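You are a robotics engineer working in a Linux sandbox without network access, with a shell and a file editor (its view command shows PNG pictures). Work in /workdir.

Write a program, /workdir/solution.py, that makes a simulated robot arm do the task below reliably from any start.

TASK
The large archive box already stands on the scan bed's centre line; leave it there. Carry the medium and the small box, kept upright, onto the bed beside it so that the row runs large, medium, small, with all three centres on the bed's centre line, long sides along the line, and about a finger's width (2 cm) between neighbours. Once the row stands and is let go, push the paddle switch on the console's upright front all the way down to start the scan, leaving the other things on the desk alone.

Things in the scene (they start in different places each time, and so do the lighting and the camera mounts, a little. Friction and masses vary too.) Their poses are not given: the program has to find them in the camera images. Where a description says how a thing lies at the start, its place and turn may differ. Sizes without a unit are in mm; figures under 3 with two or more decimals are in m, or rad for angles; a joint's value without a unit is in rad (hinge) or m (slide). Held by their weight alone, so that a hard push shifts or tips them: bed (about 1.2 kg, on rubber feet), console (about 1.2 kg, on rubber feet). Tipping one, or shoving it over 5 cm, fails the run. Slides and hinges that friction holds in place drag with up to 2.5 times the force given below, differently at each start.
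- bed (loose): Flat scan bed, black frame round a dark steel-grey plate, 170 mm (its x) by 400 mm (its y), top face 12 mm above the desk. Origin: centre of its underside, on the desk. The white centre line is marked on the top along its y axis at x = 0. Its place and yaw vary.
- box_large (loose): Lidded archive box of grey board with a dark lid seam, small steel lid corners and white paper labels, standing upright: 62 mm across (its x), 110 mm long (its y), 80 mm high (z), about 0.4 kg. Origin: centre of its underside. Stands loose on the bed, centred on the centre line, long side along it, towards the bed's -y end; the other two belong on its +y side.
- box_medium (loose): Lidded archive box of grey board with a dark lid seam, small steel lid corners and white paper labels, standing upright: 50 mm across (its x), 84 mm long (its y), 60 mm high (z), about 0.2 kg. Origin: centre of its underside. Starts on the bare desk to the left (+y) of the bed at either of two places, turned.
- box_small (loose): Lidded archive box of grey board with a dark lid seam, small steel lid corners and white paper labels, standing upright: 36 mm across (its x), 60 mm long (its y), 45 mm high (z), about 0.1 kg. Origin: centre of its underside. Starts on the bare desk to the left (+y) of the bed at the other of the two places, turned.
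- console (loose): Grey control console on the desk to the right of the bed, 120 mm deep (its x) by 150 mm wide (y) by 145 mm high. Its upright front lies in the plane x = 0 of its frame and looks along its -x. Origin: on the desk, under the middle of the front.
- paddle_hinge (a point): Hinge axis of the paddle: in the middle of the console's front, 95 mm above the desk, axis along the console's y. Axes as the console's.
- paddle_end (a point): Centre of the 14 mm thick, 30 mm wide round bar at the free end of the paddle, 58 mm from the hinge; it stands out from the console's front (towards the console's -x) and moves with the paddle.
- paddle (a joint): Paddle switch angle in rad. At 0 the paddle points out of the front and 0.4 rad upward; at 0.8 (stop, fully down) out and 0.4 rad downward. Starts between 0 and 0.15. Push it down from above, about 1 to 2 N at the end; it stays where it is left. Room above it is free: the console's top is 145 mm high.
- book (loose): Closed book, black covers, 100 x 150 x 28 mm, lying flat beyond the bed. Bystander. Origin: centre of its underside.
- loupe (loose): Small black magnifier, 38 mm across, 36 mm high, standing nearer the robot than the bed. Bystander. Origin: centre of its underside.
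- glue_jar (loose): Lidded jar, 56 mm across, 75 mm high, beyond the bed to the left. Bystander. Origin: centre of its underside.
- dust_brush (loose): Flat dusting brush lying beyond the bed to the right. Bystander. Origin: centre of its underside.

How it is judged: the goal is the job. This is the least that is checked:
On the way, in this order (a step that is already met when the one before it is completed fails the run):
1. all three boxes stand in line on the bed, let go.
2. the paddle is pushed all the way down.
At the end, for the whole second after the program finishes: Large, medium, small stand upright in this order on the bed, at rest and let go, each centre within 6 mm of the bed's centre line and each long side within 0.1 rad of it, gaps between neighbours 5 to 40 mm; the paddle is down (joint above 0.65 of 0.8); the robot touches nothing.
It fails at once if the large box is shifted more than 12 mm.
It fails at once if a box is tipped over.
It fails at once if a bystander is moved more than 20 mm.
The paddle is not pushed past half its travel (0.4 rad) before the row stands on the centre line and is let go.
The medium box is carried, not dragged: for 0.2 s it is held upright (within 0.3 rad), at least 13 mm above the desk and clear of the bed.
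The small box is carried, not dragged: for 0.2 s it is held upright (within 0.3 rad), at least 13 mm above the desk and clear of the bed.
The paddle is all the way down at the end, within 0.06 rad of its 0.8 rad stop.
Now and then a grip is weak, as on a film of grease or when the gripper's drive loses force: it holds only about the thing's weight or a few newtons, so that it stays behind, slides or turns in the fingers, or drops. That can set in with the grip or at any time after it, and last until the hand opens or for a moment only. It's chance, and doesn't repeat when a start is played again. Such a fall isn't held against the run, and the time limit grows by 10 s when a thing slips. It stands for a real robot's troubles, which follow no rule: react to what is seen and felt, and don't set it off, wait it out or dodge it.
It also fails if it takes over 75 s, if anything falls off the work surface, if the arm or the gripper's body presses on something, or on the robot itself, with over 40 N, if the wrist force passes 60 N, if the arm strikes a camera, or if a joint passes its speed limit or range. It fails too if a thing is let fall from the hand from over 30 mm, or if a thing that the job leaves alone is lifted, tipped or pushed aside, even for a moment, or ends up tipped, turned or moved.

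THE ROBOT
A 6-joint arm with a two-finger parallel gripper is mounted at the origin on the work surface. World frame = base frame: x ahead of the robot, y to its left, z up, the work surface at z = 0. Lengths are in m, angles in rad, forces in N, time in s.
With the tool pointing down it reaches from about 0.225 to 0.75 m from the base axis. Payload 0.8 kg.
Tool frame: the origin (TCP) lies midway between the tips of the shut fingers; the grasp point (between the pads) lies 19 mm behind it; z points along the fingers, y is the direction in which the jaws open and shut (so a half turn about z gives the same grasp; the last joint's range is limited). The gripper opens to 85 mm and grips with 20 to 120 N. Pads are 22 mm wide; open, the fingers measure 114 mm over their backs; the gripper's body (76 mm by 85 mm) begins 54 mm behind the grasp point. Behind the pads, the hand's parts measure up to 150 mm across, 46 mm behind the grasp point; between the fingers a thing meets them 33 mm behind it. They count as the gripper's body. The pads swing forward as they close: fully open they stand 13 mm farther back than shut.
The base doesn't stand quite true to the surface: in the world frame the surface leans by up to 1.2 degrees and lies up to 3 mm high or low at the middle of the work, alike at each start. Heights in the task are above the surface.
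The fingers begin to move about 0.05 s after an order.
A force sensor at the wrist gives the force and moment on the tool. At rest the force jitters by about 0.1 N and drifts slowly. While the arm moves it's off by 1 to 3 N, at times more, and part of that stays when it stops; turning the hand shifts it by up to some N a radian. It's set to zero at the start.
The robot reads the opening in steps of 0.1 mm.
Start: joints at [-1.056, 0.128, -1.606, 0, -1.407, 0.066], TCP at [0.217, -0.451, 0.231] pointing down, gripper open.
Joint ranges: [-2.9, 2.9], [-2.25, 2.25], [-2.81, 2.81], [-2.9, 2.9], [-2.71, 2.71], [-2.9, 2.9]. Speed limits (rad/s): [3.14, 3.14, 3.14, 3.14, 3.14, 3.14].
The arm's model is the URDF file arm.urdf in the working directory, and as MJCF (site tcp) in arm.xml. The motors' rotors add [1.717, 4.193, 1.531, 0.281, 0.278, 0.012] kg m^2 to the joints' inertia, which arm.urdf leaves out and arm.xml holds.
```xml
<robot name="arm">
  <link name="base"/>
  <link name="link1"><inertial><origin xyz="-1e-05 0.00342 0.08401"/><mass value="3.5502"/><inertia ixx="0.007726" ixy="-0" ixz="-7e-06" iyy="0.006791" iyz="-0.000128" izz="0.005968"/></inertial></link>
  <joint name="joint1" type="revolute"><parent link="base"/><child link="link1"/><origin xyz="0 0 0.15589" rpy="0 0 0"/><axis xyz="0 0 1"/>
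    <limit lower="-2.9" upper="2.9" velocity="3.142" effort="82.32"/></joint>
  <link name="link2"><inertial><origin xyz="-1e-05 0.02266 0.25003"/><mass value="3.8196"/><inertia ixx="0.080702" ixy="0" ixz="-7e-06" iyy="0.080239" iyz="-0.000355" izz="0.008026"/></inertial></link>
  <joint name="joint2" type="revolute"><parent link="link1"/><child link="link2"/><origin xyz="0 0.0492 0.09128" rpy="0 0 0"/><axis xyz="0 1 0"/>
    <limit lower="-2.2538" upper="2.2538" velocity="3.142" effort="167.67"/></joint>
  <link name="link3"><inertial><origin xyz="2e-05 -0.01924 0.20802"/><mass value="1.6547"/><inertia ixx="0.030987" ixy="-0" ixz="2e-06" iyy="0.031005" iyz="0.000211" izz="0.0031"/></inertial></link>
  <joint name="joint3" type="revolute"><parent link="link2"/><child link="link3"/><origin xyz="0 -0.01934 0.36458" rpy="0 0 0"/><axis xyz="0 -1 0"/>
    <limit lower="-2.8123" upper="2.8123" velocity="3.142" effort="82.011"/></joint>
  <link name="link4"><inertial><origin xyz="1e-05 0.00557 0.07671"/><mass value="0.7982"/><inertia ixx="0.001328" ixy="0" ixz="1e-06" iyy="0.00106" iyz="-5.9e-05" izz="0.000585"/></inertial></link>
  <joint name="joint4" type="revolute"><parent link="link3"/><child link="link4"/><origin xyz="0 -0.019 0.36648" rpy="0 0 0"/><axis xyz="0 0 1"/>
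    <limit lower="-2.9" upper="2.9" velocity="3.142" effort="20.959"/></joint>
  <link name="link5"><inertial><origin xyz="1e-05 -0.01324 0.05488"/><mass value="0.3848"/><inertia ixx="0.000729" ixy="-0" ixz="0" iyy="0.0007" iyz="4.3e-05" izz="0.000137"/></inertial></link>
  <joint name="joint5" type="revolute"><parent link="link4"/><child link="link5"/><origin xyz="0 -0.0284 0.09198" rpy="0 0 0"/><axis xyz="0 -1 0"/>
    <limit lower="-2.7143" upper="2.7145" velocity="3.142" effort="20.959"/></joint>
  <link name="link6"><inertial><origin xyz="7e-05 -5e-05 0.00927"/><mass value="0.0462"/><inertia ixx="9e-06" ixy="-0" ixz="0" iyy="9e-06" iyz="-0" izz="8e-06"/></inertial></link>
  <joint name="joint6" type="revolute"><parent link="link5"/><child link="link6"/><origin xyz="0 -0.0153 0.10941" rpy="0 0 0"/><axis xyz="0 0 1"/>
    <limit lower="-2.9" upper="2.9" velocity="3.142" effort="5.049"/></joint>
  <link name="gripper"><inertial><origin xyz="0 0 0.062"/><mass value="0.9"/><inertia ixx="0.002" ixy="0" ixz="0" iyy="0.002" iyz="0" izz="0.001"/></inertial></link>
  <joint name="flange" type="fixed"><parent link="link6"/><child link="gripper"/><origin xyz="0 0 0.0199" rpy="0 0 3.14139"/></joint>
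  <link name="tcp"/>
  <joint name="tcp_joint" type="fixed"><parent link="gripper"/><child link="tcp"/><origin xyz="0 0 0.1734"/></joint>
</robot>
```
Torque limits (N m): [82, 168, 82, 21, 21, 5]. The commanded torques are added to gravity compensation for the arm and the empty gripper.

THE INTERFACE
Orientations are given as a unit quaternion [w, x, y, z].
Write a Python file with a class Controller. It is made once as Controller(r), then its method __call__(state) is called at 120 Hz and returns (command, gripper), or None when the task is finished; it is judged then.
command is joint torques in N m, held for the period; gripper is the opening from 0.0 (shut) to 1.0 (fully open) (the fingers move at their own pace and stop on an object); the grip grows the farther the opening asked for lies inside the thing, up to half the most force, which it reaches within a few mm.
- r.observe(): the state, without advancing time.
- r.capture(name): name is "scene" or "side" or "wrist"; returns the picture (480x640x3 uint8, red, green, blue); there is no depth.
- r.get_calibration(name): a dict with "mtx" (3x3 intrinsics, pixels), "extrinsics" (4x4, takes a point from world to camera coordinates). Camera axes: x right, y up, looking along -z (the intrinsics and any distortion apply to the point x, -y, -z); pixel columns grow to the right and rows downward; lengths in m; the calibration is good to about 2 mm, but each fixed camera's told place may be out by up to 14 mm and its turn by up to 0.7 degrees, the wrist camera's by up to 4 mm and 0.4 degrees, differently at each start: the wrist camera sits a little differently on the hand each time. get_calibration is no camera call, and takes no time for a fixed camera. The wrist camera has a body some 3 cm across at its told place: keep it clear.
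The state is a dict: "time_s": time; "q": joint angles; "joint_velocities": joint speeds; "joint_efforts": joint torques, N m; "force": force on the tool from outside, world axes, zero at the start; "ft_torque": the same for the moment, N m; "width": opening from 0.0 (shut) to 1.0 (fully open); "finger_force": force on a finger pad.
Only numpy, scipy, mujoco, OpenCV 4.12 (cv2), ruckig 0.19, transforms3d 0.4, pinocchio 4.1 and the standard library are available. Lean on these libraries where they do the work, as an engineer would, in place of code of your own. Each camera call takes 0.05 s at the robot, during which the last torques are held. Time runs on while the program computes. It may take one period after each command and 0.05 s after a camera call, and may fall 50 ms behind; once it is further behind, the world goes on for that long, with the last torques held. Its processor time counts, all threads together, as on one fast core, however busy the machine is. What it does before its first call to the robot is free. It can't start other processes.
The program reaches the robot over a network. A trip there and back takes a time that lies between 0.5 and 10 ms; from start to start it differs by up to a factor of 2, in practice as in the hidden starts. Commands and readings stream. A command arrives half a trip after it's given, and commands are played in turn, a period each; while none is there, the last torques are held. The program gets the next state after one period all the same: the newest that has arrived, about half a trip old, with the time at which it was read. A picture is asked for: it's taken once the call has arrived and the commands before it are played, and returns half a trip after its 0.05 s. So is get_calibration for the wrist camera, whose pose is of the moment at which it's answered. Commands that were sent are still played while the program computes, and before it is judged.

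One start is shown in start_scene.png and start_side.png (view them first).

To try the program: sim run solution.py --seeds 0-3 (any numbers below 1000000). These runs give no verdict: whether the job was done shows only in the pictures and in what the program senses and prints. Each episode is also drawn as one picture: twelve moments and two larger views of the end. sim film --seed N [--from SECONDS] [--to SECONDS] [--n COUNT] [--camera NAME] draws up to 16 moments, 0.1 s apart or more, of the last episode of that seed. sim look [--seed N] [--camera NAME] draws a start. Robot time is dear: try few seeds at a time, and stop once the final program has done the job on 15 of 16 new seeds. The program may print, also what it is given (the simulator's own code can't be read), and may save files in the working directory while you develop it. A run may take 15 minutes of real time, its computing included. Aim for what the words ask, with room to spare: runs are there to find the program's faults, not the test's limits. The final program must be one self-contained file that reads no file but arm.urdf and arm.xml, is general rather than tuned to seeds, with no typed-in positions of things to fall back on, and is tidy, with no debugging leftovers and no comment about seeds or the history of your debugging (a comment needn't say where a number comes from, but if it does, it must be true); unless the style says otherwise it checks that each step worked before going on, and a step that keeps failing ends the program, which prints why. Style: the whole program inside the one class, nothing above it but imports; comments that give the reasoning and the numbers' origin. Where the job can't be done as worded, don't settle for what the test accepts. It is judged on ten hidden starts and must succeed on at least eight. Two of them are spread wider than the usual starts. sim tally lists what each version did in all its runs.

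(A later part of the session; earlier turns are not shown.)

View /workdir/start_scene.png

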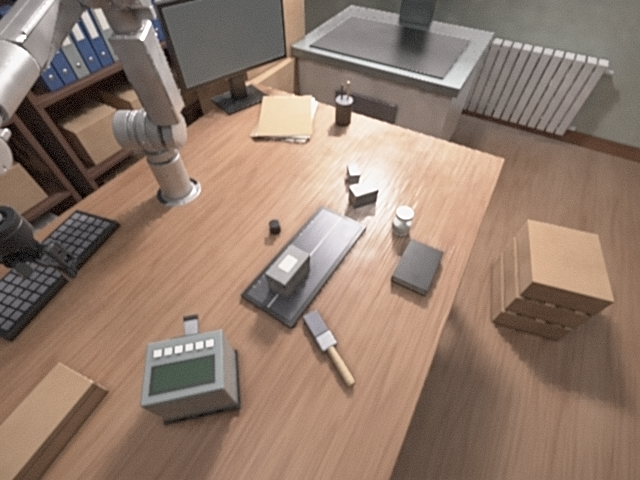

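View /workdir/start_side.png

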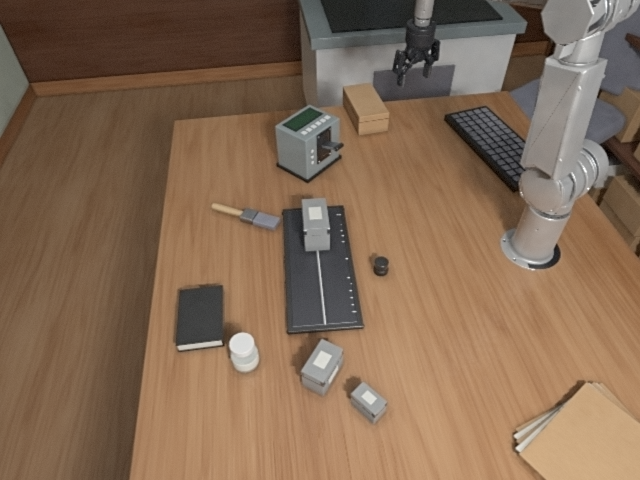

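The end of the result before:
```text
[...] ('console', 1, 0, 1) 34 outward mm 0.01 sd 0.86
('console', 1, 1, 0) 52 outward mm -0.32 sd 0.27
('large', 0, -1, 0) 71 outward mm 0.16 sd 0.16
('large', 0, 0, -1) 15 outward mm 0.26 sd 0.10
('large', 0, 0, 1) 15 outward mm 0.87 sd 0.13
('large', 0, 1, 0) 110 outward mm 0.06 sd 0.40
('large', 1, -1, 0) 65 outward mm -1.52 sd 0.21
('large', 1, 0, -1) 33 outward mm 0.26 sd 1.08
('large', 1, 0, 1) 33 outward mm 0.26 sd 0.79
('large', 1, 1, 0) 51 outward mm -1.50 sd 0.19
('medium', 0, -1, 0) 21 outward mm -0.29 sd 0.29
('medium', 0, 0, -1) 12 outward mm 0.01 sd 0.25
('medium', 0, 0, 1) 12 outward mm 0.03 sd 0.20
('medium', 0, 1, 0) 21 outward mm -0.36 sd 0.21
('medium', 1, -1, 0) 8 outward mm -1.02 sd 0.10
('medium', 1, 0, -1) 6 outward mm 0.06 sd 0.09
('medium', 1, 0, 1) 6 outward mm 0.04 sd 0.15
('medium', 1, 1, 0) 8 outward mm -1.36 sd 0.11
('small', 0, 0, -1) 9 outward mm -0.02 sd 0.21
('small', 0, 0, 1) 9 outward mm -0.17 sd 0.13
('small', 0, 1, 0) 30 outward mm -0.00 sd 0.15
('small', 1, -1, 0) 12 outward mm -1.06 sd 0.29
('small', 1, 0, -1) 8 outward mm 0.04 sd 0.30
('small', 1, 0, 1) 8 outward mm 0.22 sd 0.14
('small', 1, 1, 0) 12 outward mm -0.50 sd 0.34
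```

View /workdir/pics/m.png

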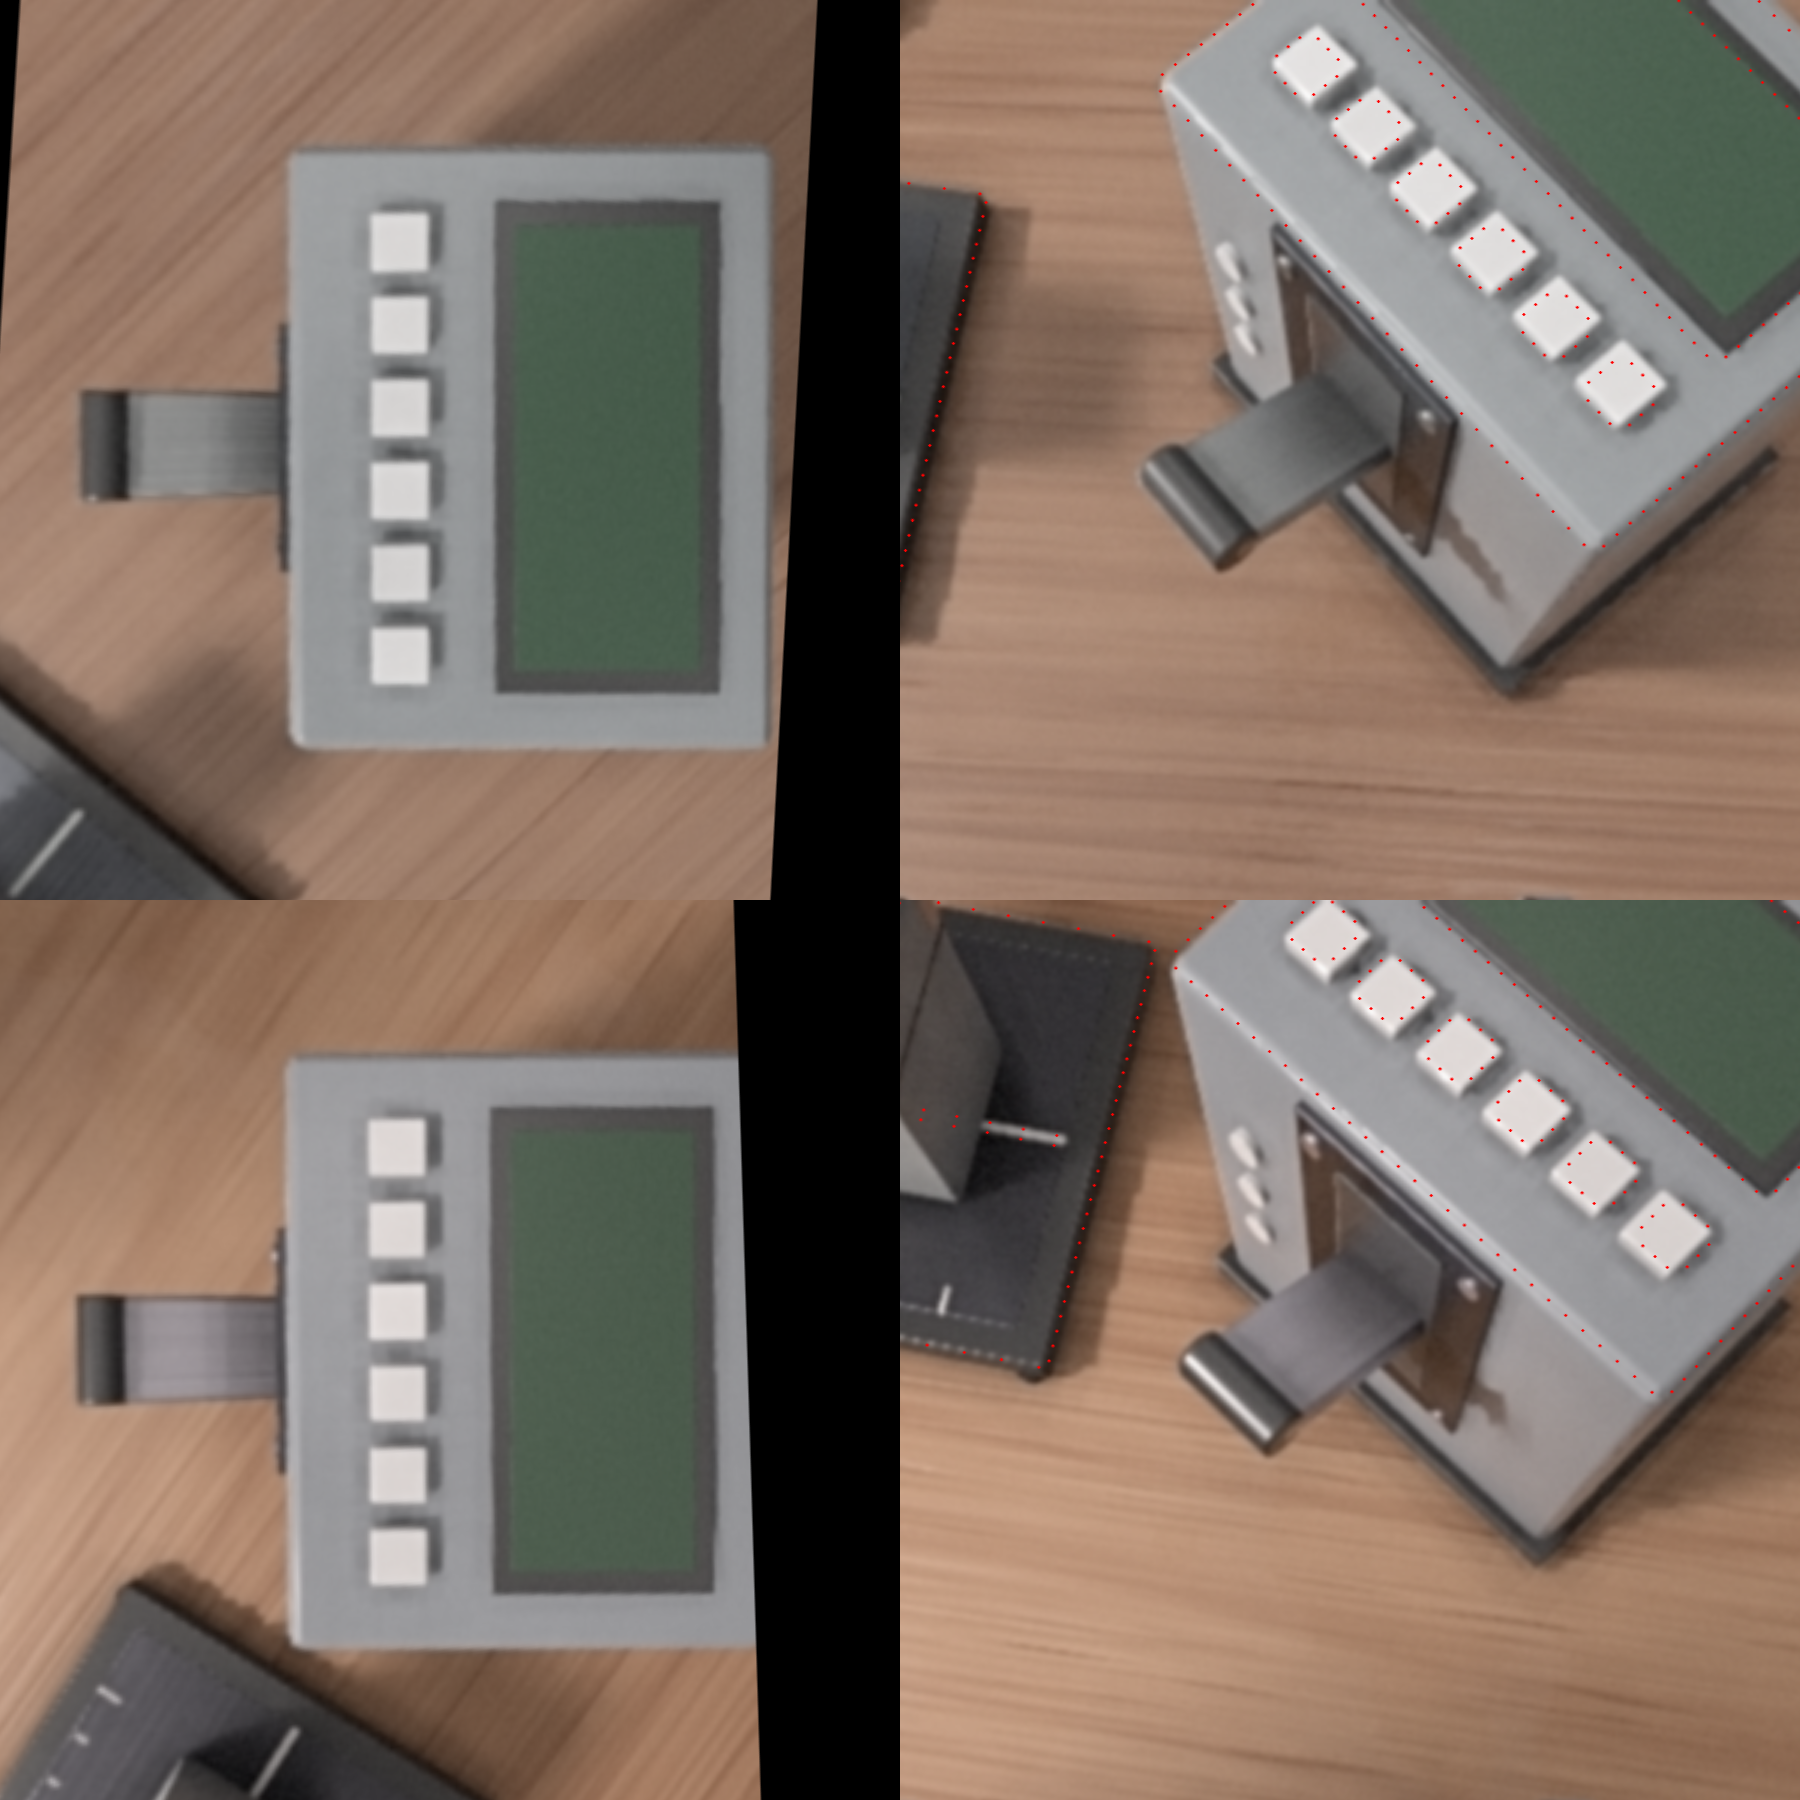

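```bash
cd /workdir; cat >> dev/t2.py <<'E'
E
python - <<'E'
t=open('/workdir/dev/t2.py').read()
t=t.replace("  c=s.pose['console']; top","""  obs=s.obs; names=list(s.pose); x0=np.r_[np.concatenate([s.pose[n][[0,1,5]] for n in names]),s.mount,s.desk[2:5],0,0,0,0]
  def f(x,use):
    F={n:s.frame([0,0,*x[21:24],0])@s.frame([x[3*i],x[3*i+1],s.pose[n][2],0,0,x[3*i+2]]) for i,n in enumerate(names)}; o=[]
    for v,n,p,uv,nr,_ in obs:
      u=s.project(np.eye(3),s.frame(x[15:21])@v.E@F[n],p); u=u*(1+use*x[24]+use*x[25]*(u*u).sum(1,keepdims=True))*v.K[0,0]+v.K[:2,2]+use*x[26:28]
      o.append(((u-uv)*nr).sum(1))
    return np.r_[np.concatenate(o),x[24:]*1e-3]
  for use in (0,1):
    r=least_squares(f,x0,args=(use,),loss='cauchy',f_scale=.4,x_scale='jac'); print('LENS',use,r.cost,np.median(np.abs(r.fun)),r.x[15:], W[3].K.ravel())
  c=s.pose['console']; top""")
open('/workdir/dev/t2.py','w').write(t)
E
python dev/t2.py 'dict(lab=(.5,.4),line=(.0034,.37),bez=(.080,.056,.122),btn=(.028,.014,.0204,.004))' | grep -v '^[0-9] '
```

```text
[('bed', 27, 0.52, 0.89), ('console', 278, 0.73, 0.41), ('bed', 10, 0.0, 1.46), ('console', 178, 0.79, 0.34), ('bed', 47, 0.43, 0.82), ('console', 148, 0.86, 0.36), ('large', 41, 0.76, 0.3), ('bed', 113, 0.67, 0.16), ('large', 87, 1.0, 0.23), ('bed', 180, 0.52, 0.29), ('large', 105, 1.0, 0.23), ('bed', 117, 0.56, 0.27), ('large', 101, 1.0, 0.2), ('bed', 68, 0.93, 0.21), ('medium', 49, 0.94, 0.32), ('small', 42, 1.0, 0.35), ('medium', 61, 1.0, 0.18), ('small', 44, 1.0, 0.14)]
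[-0.0033 -0.0015  0.0043 -0.0036  0.004  -0.0031] [ 0.      0.      0.0108 -0.0086  0.013   0.    ] {'bed': array([ 0.5595, -0.056 ,  0.    ,  0.    ,  0.    , -0.1104]), 'console': array([ 0.5052, -0.4075,  0.    ,  0.    ,  0.    , -0.8021]), 'large': array([ 0.5497, -0.143 ,  0.012 ,  0.    ,  0.    , -0.1111]), 'medium': array([ 0.6305,  0.295 ,  0.    ,  0.    ,  0.    , -0.1362]), 'small': array([ 0.3875,  0.3139,  0.    ,  0.    ,  0.    , -0.1075])}
[[0.0004 0.0003 0.0004 0.0011 0.001  0.0006]
 [0.     0.     0.001  0.0005 0.0019 0.    ]]
('bed', 0, -1, 0) 86 outward mm 0.16 sd 0.58
('bed', 0, 0, -1) 42 outward mm 0.72 sd 1.82
('bed', 0, 0, 1) 34 outward mm 0.51 sd 0.86
('bed', 0, 1, 0) 118 outward mm 0.31 sd 1.01
('bed', 1, -1, 0) 66 outward mm 0.09 sd 0.56
('bed', 1, 1, 0) 61 outward mm 0.03 sd 0.30
('console', -1, -1, 0) 88 outward mm 0.04 sd 0.34
('console', -1, 0, -1) 41 outward mm 0.10 sd 0.22
('console', -1, 0, 1) 26 outward mm 0.26 sd 0.17
('console', -1, 1, 0) 45 outward mm -0.33 sd 0.75
('console', 0, -1, 0) 30 outward mm -0.28 sd 0.16
('console', 0, 0, -1) 28 outward mm -1.52 sd 0.45
('console', 0, 0, 1) 61 outward mm -0.26 sd 0.28
('console', 0, 1, 0) 35 outward mm -0.56 sd 0.67
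('console', 1, -1, 0) 42 outward mm 0.08 sd 0.25
('console', 1, 0, -1) 54 outward mm -0.02 sd 0.29
('console', 1, 0, 1) 54 outward mm 0.04 sd 0.36
('console', 1, 1, 0) 54 outward mm 0.12 sd 0.30
('large', 0, -1, 0) 80 outward mm 0.18 sd 0.16
('large', 0, 0, -1) 26 outward mm 0.11 sd 0.25
('large', 0, 1, 0) 97 outward mm 0.09 sd 0.23
('large', 1, -1, 0) 39 outward mm 0.10 sd 0.14
('large', 1, 0, -1) 21 outward mm 0.25 sd 0.18
('large', 1, 0, 1) 21 outward mm 0.41 sd 0.20
('large', 1, 1, 0) 41 outward mm 0.27 sd 0.18
('medium', 0, 0, -1) 12 outward mm -0.11 sd 0.21
('medium', 0, 1, 0) 42 outward mm -0.31 sd 0.56
('medium', 1, -1, 0) 16 outward mm -0.22 sd 0.15
('medium', 1, 0, -1) 12 outward mm 0.05 sd 0.22
('medium', 1, 0, 1) 12 outward mm -0.05 sd 0.22
('medium', 1, 1, 0) 16 outward mm 0.33 sd 0.14
('small', 0, -1, 0) 30 outward mm -0.28 sd 0.28
('small', 0, 0, -1) 9 outward mm -0.19 sd 0.18
('small', 0, 0, 1) 7 outward mm -1.03 sd 0.25
('small', 1, -1, 0) 12 outward mm 0.45 sd 0.17
('small', 1, 0, -1) 8 outward mm 0.02 sd 0.22
('small', 1, 0, 1) 8 outward mm 0.06 sd 0.24
('small', 1, 1, 0) 12 outward mm -0.17 sd 0.14
LENS 0 86.97767175056191 0.27971209336419167 [-0.0035 -0.0016  0.0042 -0.0038  0.0047 -0.0029  0.0112 -0.0086  0.0138  0.      0.      0.      0.    ] [333.5986   0.     314.5992   0.     333.5986 241.6672   0.       0.       1.    ]
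LENS 1 73.99192775688883 0.23849129927994597 [-0.0026 -0.0018  0.0107 -0.008   0.0079 -0.0026  0.0091 -0.0115  0.0111  0.0231  0.0041 -2.0954 -0.9371] [333.5986   0.     314.5992   0.     333.5986 241.6672   0.       0.       1.    ]
[('bed', 60, 0.33, 0.48), ('console', 247, 0.78, 0.35), ('large', 74, 0.66, 0.21), ('bed', 35, 0.2, 0.54), ('console', 168, 0.8, 0.41), ('large', 39, 0.79, 0.41), ('bed', 45, 0.44, 0.63), ('console', 132, 0.83, 0.4), ('large', 24, 0.46, 0.36), ('bed', 97, 0.64, 0.18), ('large', 77, 1.0, 0.29), ('bed', 180, 0.73, 0.21), ('large', 105, 1.0, 0.21), ('bed', 100, 0.64, 0.21), ('large', 81, 1.0, 0.17), ('bed', 67, 0.85, 0.44), ('small', 44, 1.0, 0.19), ('medium', 94, 1.0, 0.13), ('small', 44, 1.0, 0.1)]
[ 0.0007 -0.0012  0.0013 -0.0042 -0.0034 -0.0006] [ 0.      0.      0.0095 -0.0095  0.0126  0.    ] {'bed': array([ 0.4651,  0.008 ,  0.    ,  0.    ,  0.    , -0.0501]), 'console': array([ 0.3785, -0.3063,  0.    ,  0.    ,  0.    , -0.6155]), 'large': array([ 0.46  , -0.0936,  0.012 ,  0.    ,  0.    , -0.051 ]), 'medium': array([0.489 , 0.4333, 0.    , 0.    , 0.    , 0.3322]), 'small': array([0.5531, 0.3386, 0.    , 0.    , 0.    , 0.5495])}
[[0.0004 0.0003 0.0003 0.0011 0.0011 0.0005]
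 [0.     0.     0.0012 0.0007 0.0027 0.    ]]
('bed', 0, -1, 0) 93 outward mm -0.09 sd 0.43
('bed', 0, 0, -1) 25 outward mm -0.14 sd 0.59
('bed', 0, 0, 1) 60 outward mm -0.17 sd 0.66
('bed', 0, 1, 0) 78 outward mm -0.64 sd 0.86
('bed', 1, -1, 0) 69 outward mm -0.00 sd 0.24
('bed', 1, 1, 0) 74 outward mm 0.02 sd 0.49
('console', -1, -1, 0) 85 outward mm 0.01 sd 0.38
('console', -1, 0, -1) 37 outward mm 0.11 sd 0.23
('console', -1, 0, 1) 25 outward mm 0.11 sd 0.11
('console', -1, 1, 0) 40 outward mm -0.18 sd 0.79
('console', 0, -1, 0) 30 outward mm -0.17 sd 0.23
('console', 0, 0, -1) 25 outward mm -1.35 sd 0.23
('console', 0, 0, 1) 57 outward mm -0.30 sd 0.28
('console', 0, 1, 0) 9 outward mm 0.13 sd 0.13
('console', 1, -1, 0) 45 outward mm 0.17 sd 0.39
('console', 1, 0, -1) 54 outward mm -0.25 sd 0.34
('console', 1, 0, 1) 53 outward mm -0.06 sd 0.41
('console', 1, 1, 0) 53 outward mm 0.05 sd 0.27
('large', 0, -1, 0) 71 outward mm 0.29 sd 0.14
('large', 0, 0, -1) 15 outward mm 0.10 sd 0.10
('large', 0, 0, 1) 6 outward mm 3.00 sd 0.10
('large', 0, 1, 0) 110 outward mm 0.12 sd 0.30
('large', 1, -1, 0) 65 outward mm 0.07 sd 0.24
('large', 1, 0, -1) 21 outward mm 0.27 sd 0.17
('large', 1, 0, 1) 21 outward mm 0.34 sd 0.14
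('large', 1, 1, 0) 52 outward mm 0.13 sd 0.16
('medium', 0, -1, 0) 21 outward mm -0.40 sd 0.29
('medium', 0, 0, -1) 12 outward mm 0.03 sd 0.25
('medium', 0, 0, 1) 12 outward mm 0.04 sd 0.19
('medium', 0, 1, 0) 21 outward mm -0.22 sd 0.20
('medium', 1, -1, 0) 8 outward mm 0.19 sd 0.12
('medium', 1, 0, -1) 6 outward mm 0.12 sd 0.12
('medium', 1, 0, 1) 6 outward mm 0.01 sd 0.11
('medium', 1, 1, 0) 8 outward mm 0.04 sd 0.11
('small', 0, 0, -1) 9 outward mm 0.13 sd 0.25
('small', 0, 0, 1) 9 outward mm -0.07 sd 0.11
('small', 0, 1, 0) 30 outward mm -0.14 sd 0.19
('small', 1, -1, 0) 12 outward mm -0.11 sd 0.19
('small', 1, 0, -1) 8 outward mm 0.02 sd 0.33
('small', 1, 0, 1) 8 outward mm 0.22 sd 0.33
('small', 1, 1, 0) 12 outward mm 0.26 sd 0.20
LENS 0 76.1594326309117 0.26827440283697085 [ 0.0007 -0.0013  0.0012 -0.0044 -0.0034 -0.0006  0.0098 -0.0095  0.0132  0.      0.      0.      0.    ] [333.5986   0.     314.5992   0.     333.5986 241.6672   0.       0.       1.    ]
LENS 1 71.71402966965782 0.25007261711661943 [ 0.0005 -0.0019  0.0059 -0.0049 -0.0026 -0.0008  0.0094 -0.0117  0.0132  0.0145  0.0057 -0.0593  0.6495] [333.5986   0.     314.5992   0.     333.5986 241.6672   0.       0.       1.    ]
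```

```bash
cd /workdir; cat > dev/stats.py <<'E'
import sys,subprocess,shutil,os; sys.path.insert(0,'dev')
from util import *; from vis import *
L,V=pickle.load(open('data/sv0.pkl','rb')); os.makedirs('data/looks',exist_ok=True)
s=Vis(); s.build(lab=(.5,.4),line=(.0034,.37),bez=(.080,.056,.122),btn=(.028,.014,.0204,.004)); rows=[]
for seed in range(100,150):
    fn=f'data/looks/{seed}.png'
    if not os.path.exists(fn):
        o=subprocess.run(f'sim look --seed {seed} --camera side',shell=True,capture_output=True,text=True).stdout.split()[-1]; shutil.move(o,fn)
    v=s.mkview(dict(V[0],im=cv2.imread(fn)[:,:,::-1]))
    b=s.search(v,'bed',(.5,0),.25,0,np.arange(-.6,.6,.03),.004); c=s.search(v,'console',(.45,-.35),.25,0,np.arange(-3.14,3.14,.1),.003)
    m,sm=[s.search(v,n,(.5,.35),.25,0,np.arange(-1.57,1.57,.1),.002) for n in ('medium','small')]
    top,A=s.rectify(v,v.img,(.72,.3,.075),0,.002,200); w=cv2.GaussianBlur(top[:,:,2],(0,0),8); u=cv2.minMaxLoc(w)[3]; j=(A@[*u,1])[:2]
    rel=lambda p,q:(np.linalg.inv(s.frame(p))@[*q[:2],0,1])[:2]
    r=np.r_[seed,b[0],c[0],m[0],sm[0],b[1][[0,1,5]],c[1][[0,1,5]],m[1][[0,1,5]],sm[1][[0,1,5]],np.hypot(*rel(m[1],sm[1])),np.hypot(*rel(m[1],j)),np.hypot(*rel(sm[1],j)),rel(b[1],m[1])[1],rel(b[1],sm[1])[1]]; rows.append(r)
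np.set_printoptions(precision=3,linewidth=200,threshold=99999); R=np.array(rows); print(R[:,1:]); print(R.min(0)[1:]); print(R.max(0)[1:])
E
time python dev/stats.py
```

```text
[[ 0.595  0.524  0.652  0.664  0.587 -0.094 -0.15   0.518 -0.409 -0.44   0.47   0.284 -0.57   0.63   0.212  0.03   0.176  0.244  0.105  0.356  0.309]
 [ 0.637  0.554  0.698  0.617  0.467 -0.031 -0.15   0.391 -0.343 -0.54   0.624  0.225 -0.07   0.405  0.239  0.53   0.219  0.179  0.364  0.277  0.258]
 [ 0.625  0.567  0.692  0.663  0.496 -0.024  0.     0.449 -0.378 -0.34   0.579  0.266 -0.37   0.444  0.294  1.23   0.138  0.157  0.289  0.29   0.318]
 [ 0.617  0.61   0.702  0.656  0.559 -0.098 -0.09   0.521 -0.451 -0.64   0.526  0.27  -0.07   0.644  0.325 -0.27   0.13   0.235  0.122  0.363  0.428]
 [ 0.635  0.573  0.665  0.674  0.612 -0.042 -0.12   0.534 -0.397 -0.54   0.417  0.257  0.03   0.594  0.352  0.23   0.201  0.306  0.155  0.274  0.388]
 [ 0.663  0.587  0.682  0.672  0.615 -0.109  0.06   0.56  -0.498 -0.44   0.574  0.201  0.23   0.365  0.322  0.03   0.242  0.183  0.338  0.312  0.445]
 [ 0.625  0.594  0.703  0.682  0.559 -0.042 -0.03   0.462 -0.368 -0.84   0.506  0.345 -0.97   0.614  0.252 -0.67   0.142  0.22   0.133  0.385  0.295]
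 [ 0.633  0.623  0.63   0.651  0.484 -0.004  0.03   0.439 -0.316 -0.54   0.666  0.239 -0.57   0.341  0.269  0.13   0.326  0.113  0.438  0.238  0.277]
 [ 0.663  0.59   0.724  0.662  0.576 -0.129 -0.06   0.486 -0.475 -0.84   0.624  0.205  0.23   0.469  0.198 -0.87   0.156  0.15   0.301  0.336  0.32 ]
 [ 0.614  0.471  0.69   0.662  0.52  -0.088  0.     0.459 -0.44  -0.54   0.548  0.187 -0.27   0.618  0.27   0.63   0.108  0.249  0.155  0.275  0.358]
 [ 0.636  0.591  0.685  0.668  0.583 -0.104 -0.09   0.489 -0.464 -0.44   0.564  0.449  0.93   0.58   0.221  0.33   0.229  0.249  0.177  0.549  0.323]
 [ 0.646  0.485  0.672  0.628  0.464 -0.126  0.06   0.42  -0.43  -0.54   0.462  0.231  0.33   0.615  0.206  0.73   0.155  0.267  0.133  0.357  0.323]
 [ 0.611  0.566  0.663  0.637  0.609 -0.044 -0.21   0.566 -0.399 -0.84   0.541  0.365  0.63   0.449  0.303 -0.07   0.111  0.229  0.304  0.386  0.306]
 [ 0.618  0.641  0.694  0.646  0.514 -0.068  0.03   0.477 -0.422 -0.54   0.601  0.315  0.03   0.396  0.322  0.43   0.205  0.183  0.37   0.38   0.393]
 [ 0.599  0.612  0.687  0.665  0.596 -0.048  0.     0.544 -0.391 -0.44   0.535  0.34  -0.17   0.651  0.211  0.33   0.173  0.2    0.099  0.388  0.259]
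 [ 0.615  0.575  0.674  0.605  0.561 -0.098 -0.03   0.53  -0.467 -0.74   0.543  0.315  0.63   0.366  0.228  0.63   0.197  0.187  0.369  0.412  0.32 ]
 [ 0.614  0.58   0.67   0.653  0.592  0.022 -0.15   0.521 -0.33  -0.74   0.49   0.288  0.03   0.636  0.274  0.33   0.147  0.254  0.107  0.247  0.255]
 [ 0.6    0.533  0.668  0.631  0.567 -0.05  -0.03   0.495 -0.368 -0.44   0.495  0.423 -0.07   0.549  0.307  0.63   0.128  0.29   0.197  0.47   0.356]
 [ 0.674  0.604  0.689  0.685  0.529 -0.127 -0.09   0.457 -0.489 -0.44   0.583  0.187  0.23   0.476  0.381  0.23   0.222  0.202  0.322  0.317  0.502]
 [ 0.671  0.561  0.707  0.647  0.596 -0.049 -0.09   0.513 -0.426 -0.54   0.342  0.346  0.63   0.621  0.225 -0.27   0.304  0.417  0.125  0.371  0.275]
 [ 0.656  0.547  0.693  0.668  0.544  0.02  -0.18   0.473 -0.315 -0.44   0.346  0.314 -0.17   0.594  0.342 -0.57   0.25   0.427  0.182  0.253  0.325]
 [ 0.56   0.513  0.7    0.653  0.502 -0.068  0.09   0.435 -0.387 -0.54   0.548  0.35   0.13   0.637  0.179  0.33   0.193  0.171  0.145  0.413  0.234]
 [ 0.647  0.558  0.714  0.67   0.655  0.046 -0.12   0.586 -0.292 -0.54   0.555  0.41   0.13   0.526  0.228 -0.37   0.183  0.24   0.254  0.349  0.166]
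 [ 0.617  0.581  0.705  0.646  0.509 -0.125 -0.09   0.436 -0.455 -0.74   0.538  0.256 -0.67   0.331  0.237  0.33   0.207  0.214  0.421  0.383  0.345]
 [ 0.638  0.6    0.681  0.673  0.558 -0.078  0.03   0.486 -0.396 -0.54   0.482  0.24  -0.57   0.609  0.271 -0.67   0.131  0.238  0.122  0.321  0.348]
 [ 0.624  0.581  0.666  0.684  0.644 -0.146 -0.12   0.544 -0.492 -0.74   0.384  0.204  0.43   0.52   0.367 -0.77   0.212  0.396  0.275  0.317  0.495]
 [ 0.642  0.619  0.66   0.642  0.545  0.018  0.21   0.51  -0.352 -0.74   0.489  0.319 -0.57   0.674  0.167 -0.37   0.239  0.249  0.118  0.306  0.119]
 [ 0.588  0.627  0.709  0.651  0.619 -0.103 -0.18   0.55  -0.454 -0.44   0.652  0.27  -0.47   0.434  0.158  0.13   0.245  0.126  0.369  0.373  0.224]
 [ 0.609  0.612  0.693  0.67   0.635 -0.096  0.03   0.551 -0.478 -0.34   0.503  0.31   0.03   0.336  0.4    0.23   0.19   0.223  0.408  0.41   0.505]
 [ 0.612  0.585  0.648  0.642  0.5   -0.104  0.     0.439 -0.474 -0.74   0.43   0.34   0.23   0.548  0.332 -0.17   0.117  0.293  0.178  0.444  0.436]
 [ 0.6    0.513  0.657  0.655  0.615 -0.105  0.03   0.56  -0.394 -0.74   0.517  0.192  0.23   0.635  0.306 -0.07   0.165  0.259  0.101  0.299  0.41 ]
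 [ 0.602  0.493  0.637  0.617  0.513 -0.037 -0.09   0.432 -0.374 -0.74   0.386  0.192  0.13   0.617  0.215 -0.77   0.232  0.345  0.132  0.217  0.26 ]
 [ 0.617  0.516  0.688  0.633  0.657 -0.085  0.21   0.604 -0.403 -0.44   0.591  0.354  1.23   0.415  0.258 -0.47   0.2    0.191  0.357  0.443  0.386]
 [ 0.636  0.578  0.67   0.648  0.552 -0.096  0.     0.516 -0.424 -0.84   0.646  0.231  0.93   0.492  0.261 -0.27   0.157  0.115  0.27   0.327  0.357]
 [ 0.629  0.596  0.664  0.661  0.664  0.044 -0.15   0.599 -0.296 -0.64   0.498  0.37   1.23   0.385  0.321  0.33   0.123  0.272  0.377  0.297  0.232]
 [ 0.633  0.575  0.608  0.61   0.686  0.064 -0.18   0.614 -0.298 -0.54   0.527  0.24   0.93   0.582  0.39   0.63   0.16   0.372  0.298  0.145  0.302]
 [ 0.62   0.59   0.655  0.64   0.616 -0.015 -0.03   0.555 -0.36  -0.44   0.586  0.298 -0.47   0.373  0.307  0.63   0.213  0.213  0.423  0.312  0.315]
 [ 0.619  0.471  0.665  0.661  0.559 -0.098  0.03   0.486 -0.463 -0.64   0.672  0.262 -0.17   0.331  0.308 -0.37   0.343  0.116  0.459  0.356  0.413]
 [ 0.649  0.59   0.675  0.654  0.616 -0.028  0.     0.582 -0.345 -0.54   0.538  0.289 -0.07   0.655  0.243 -0.07   0.126  0.019  0.144  0.317  0.271]
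 [ 0.631  0.525  0.628  0.631  0.5   -0.068 -0.12   0.473 -0.493 -0.74   0.629  0.254 -0.27   0.486  0.31  -0.47   0.153  0.086  0.239  0.336  0.374]
 [ 0.646  0.574  0.698  0.679  0.657  0.027 -0.03   0.599 -0.337 -0.44   0.494  0.191  0.43   0.604  0.305 -0.57   0.158  0.305  0.162  0.159  0.276]
 [ 0.603  0.563  0.683  0.647  0.64   0.044 -0.09   0.565 -0.286 -0.64   0.447  0.263 -0.37   0.643  0.318 -0.67   0.204  0.28   0.08   0.201  0.274]
 [ 0.608  0.617  0.704  0.635  0.644  0.032  0.     0.616 -0.324 -0.54   0.641  0.322  0.13   0.365  0.322 -0.67   0.276  0.138  0.41   0.29   0.29 ]
 [ 0.552  0.608  0.714  0.667  0.464 -0.04   0.     0.378 -0.431 -0.64   0.578  0.375  0.33   0.424  0.237  0.63   0.207  0.156  0.288  0.415  0.277]
 [ 0.662  0.541  0.676  0.649  0.495 -0.093 -0.18   0.397 -0.416 -0.54   0.307  0.303  0.33   0.568  0.207 -0.67   0.278  0.438  0.2    0.355  0.308]
 [ 0.614  0.543  0.68   0.669  0.475 -0.146 -0.09   0.392 -0.522 -0.54   0.531  0.177 -0.67   0.639  0.239 -0.17   0.124  0.016  0.128  0.327  0.398]
 [ 0.611  0.611  0.669  0.645  0.564  0.004 -0.06   0.496 -0.358 -0.64   0.523  0.326 -0.37   0.295  0.333  0.23   0.228  0.218  0.444  0.319  0.312]
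 [ 0.589  0.59   0.707  0.664  0.616 -0.032  0.     0.584 -0.395 -0.54   0.479  0.261  0.43   0.627  0.319  0.63   0.158  0.29   0.148  0.293  0.351]
 [ 0.62   0.524  0.668  0.656  0.571 -0.059 -0.09   0.529 -0.405 -0.54   0.598  0.246 -0.27   0.486  0.269 -0.77   0.114  0.125  0.226  0.306  0.319]
 [ 0.62   0.571  0.719  0.675  0.458 -0.024  0.09   0.43  -0.342 -0.54   0.555  0.371 -0.67   0.4    0.255 -0.47   0.193  0.21   0.348  0.384  0.283]]
[ 0.552  0.471  0.608  0.605  0.458 -0.146 -0.21   0.378 -0.522 -0.84   0.307  0.177 -0.97   0.295  0.158 -0.87   0.108  0.016  0.08   0.145  0.119]
[ 0.674  0.641  0.724  0.685  0.686  0.064  0.21   0.616 -0.286 -0.34   0.672  0.449  1.23   0.674  0.4    1.23   0.343  0.438  0.459  0.549  0.505]

real	4m47.851s
user	1m17.425s
sys	0m2.461s
```

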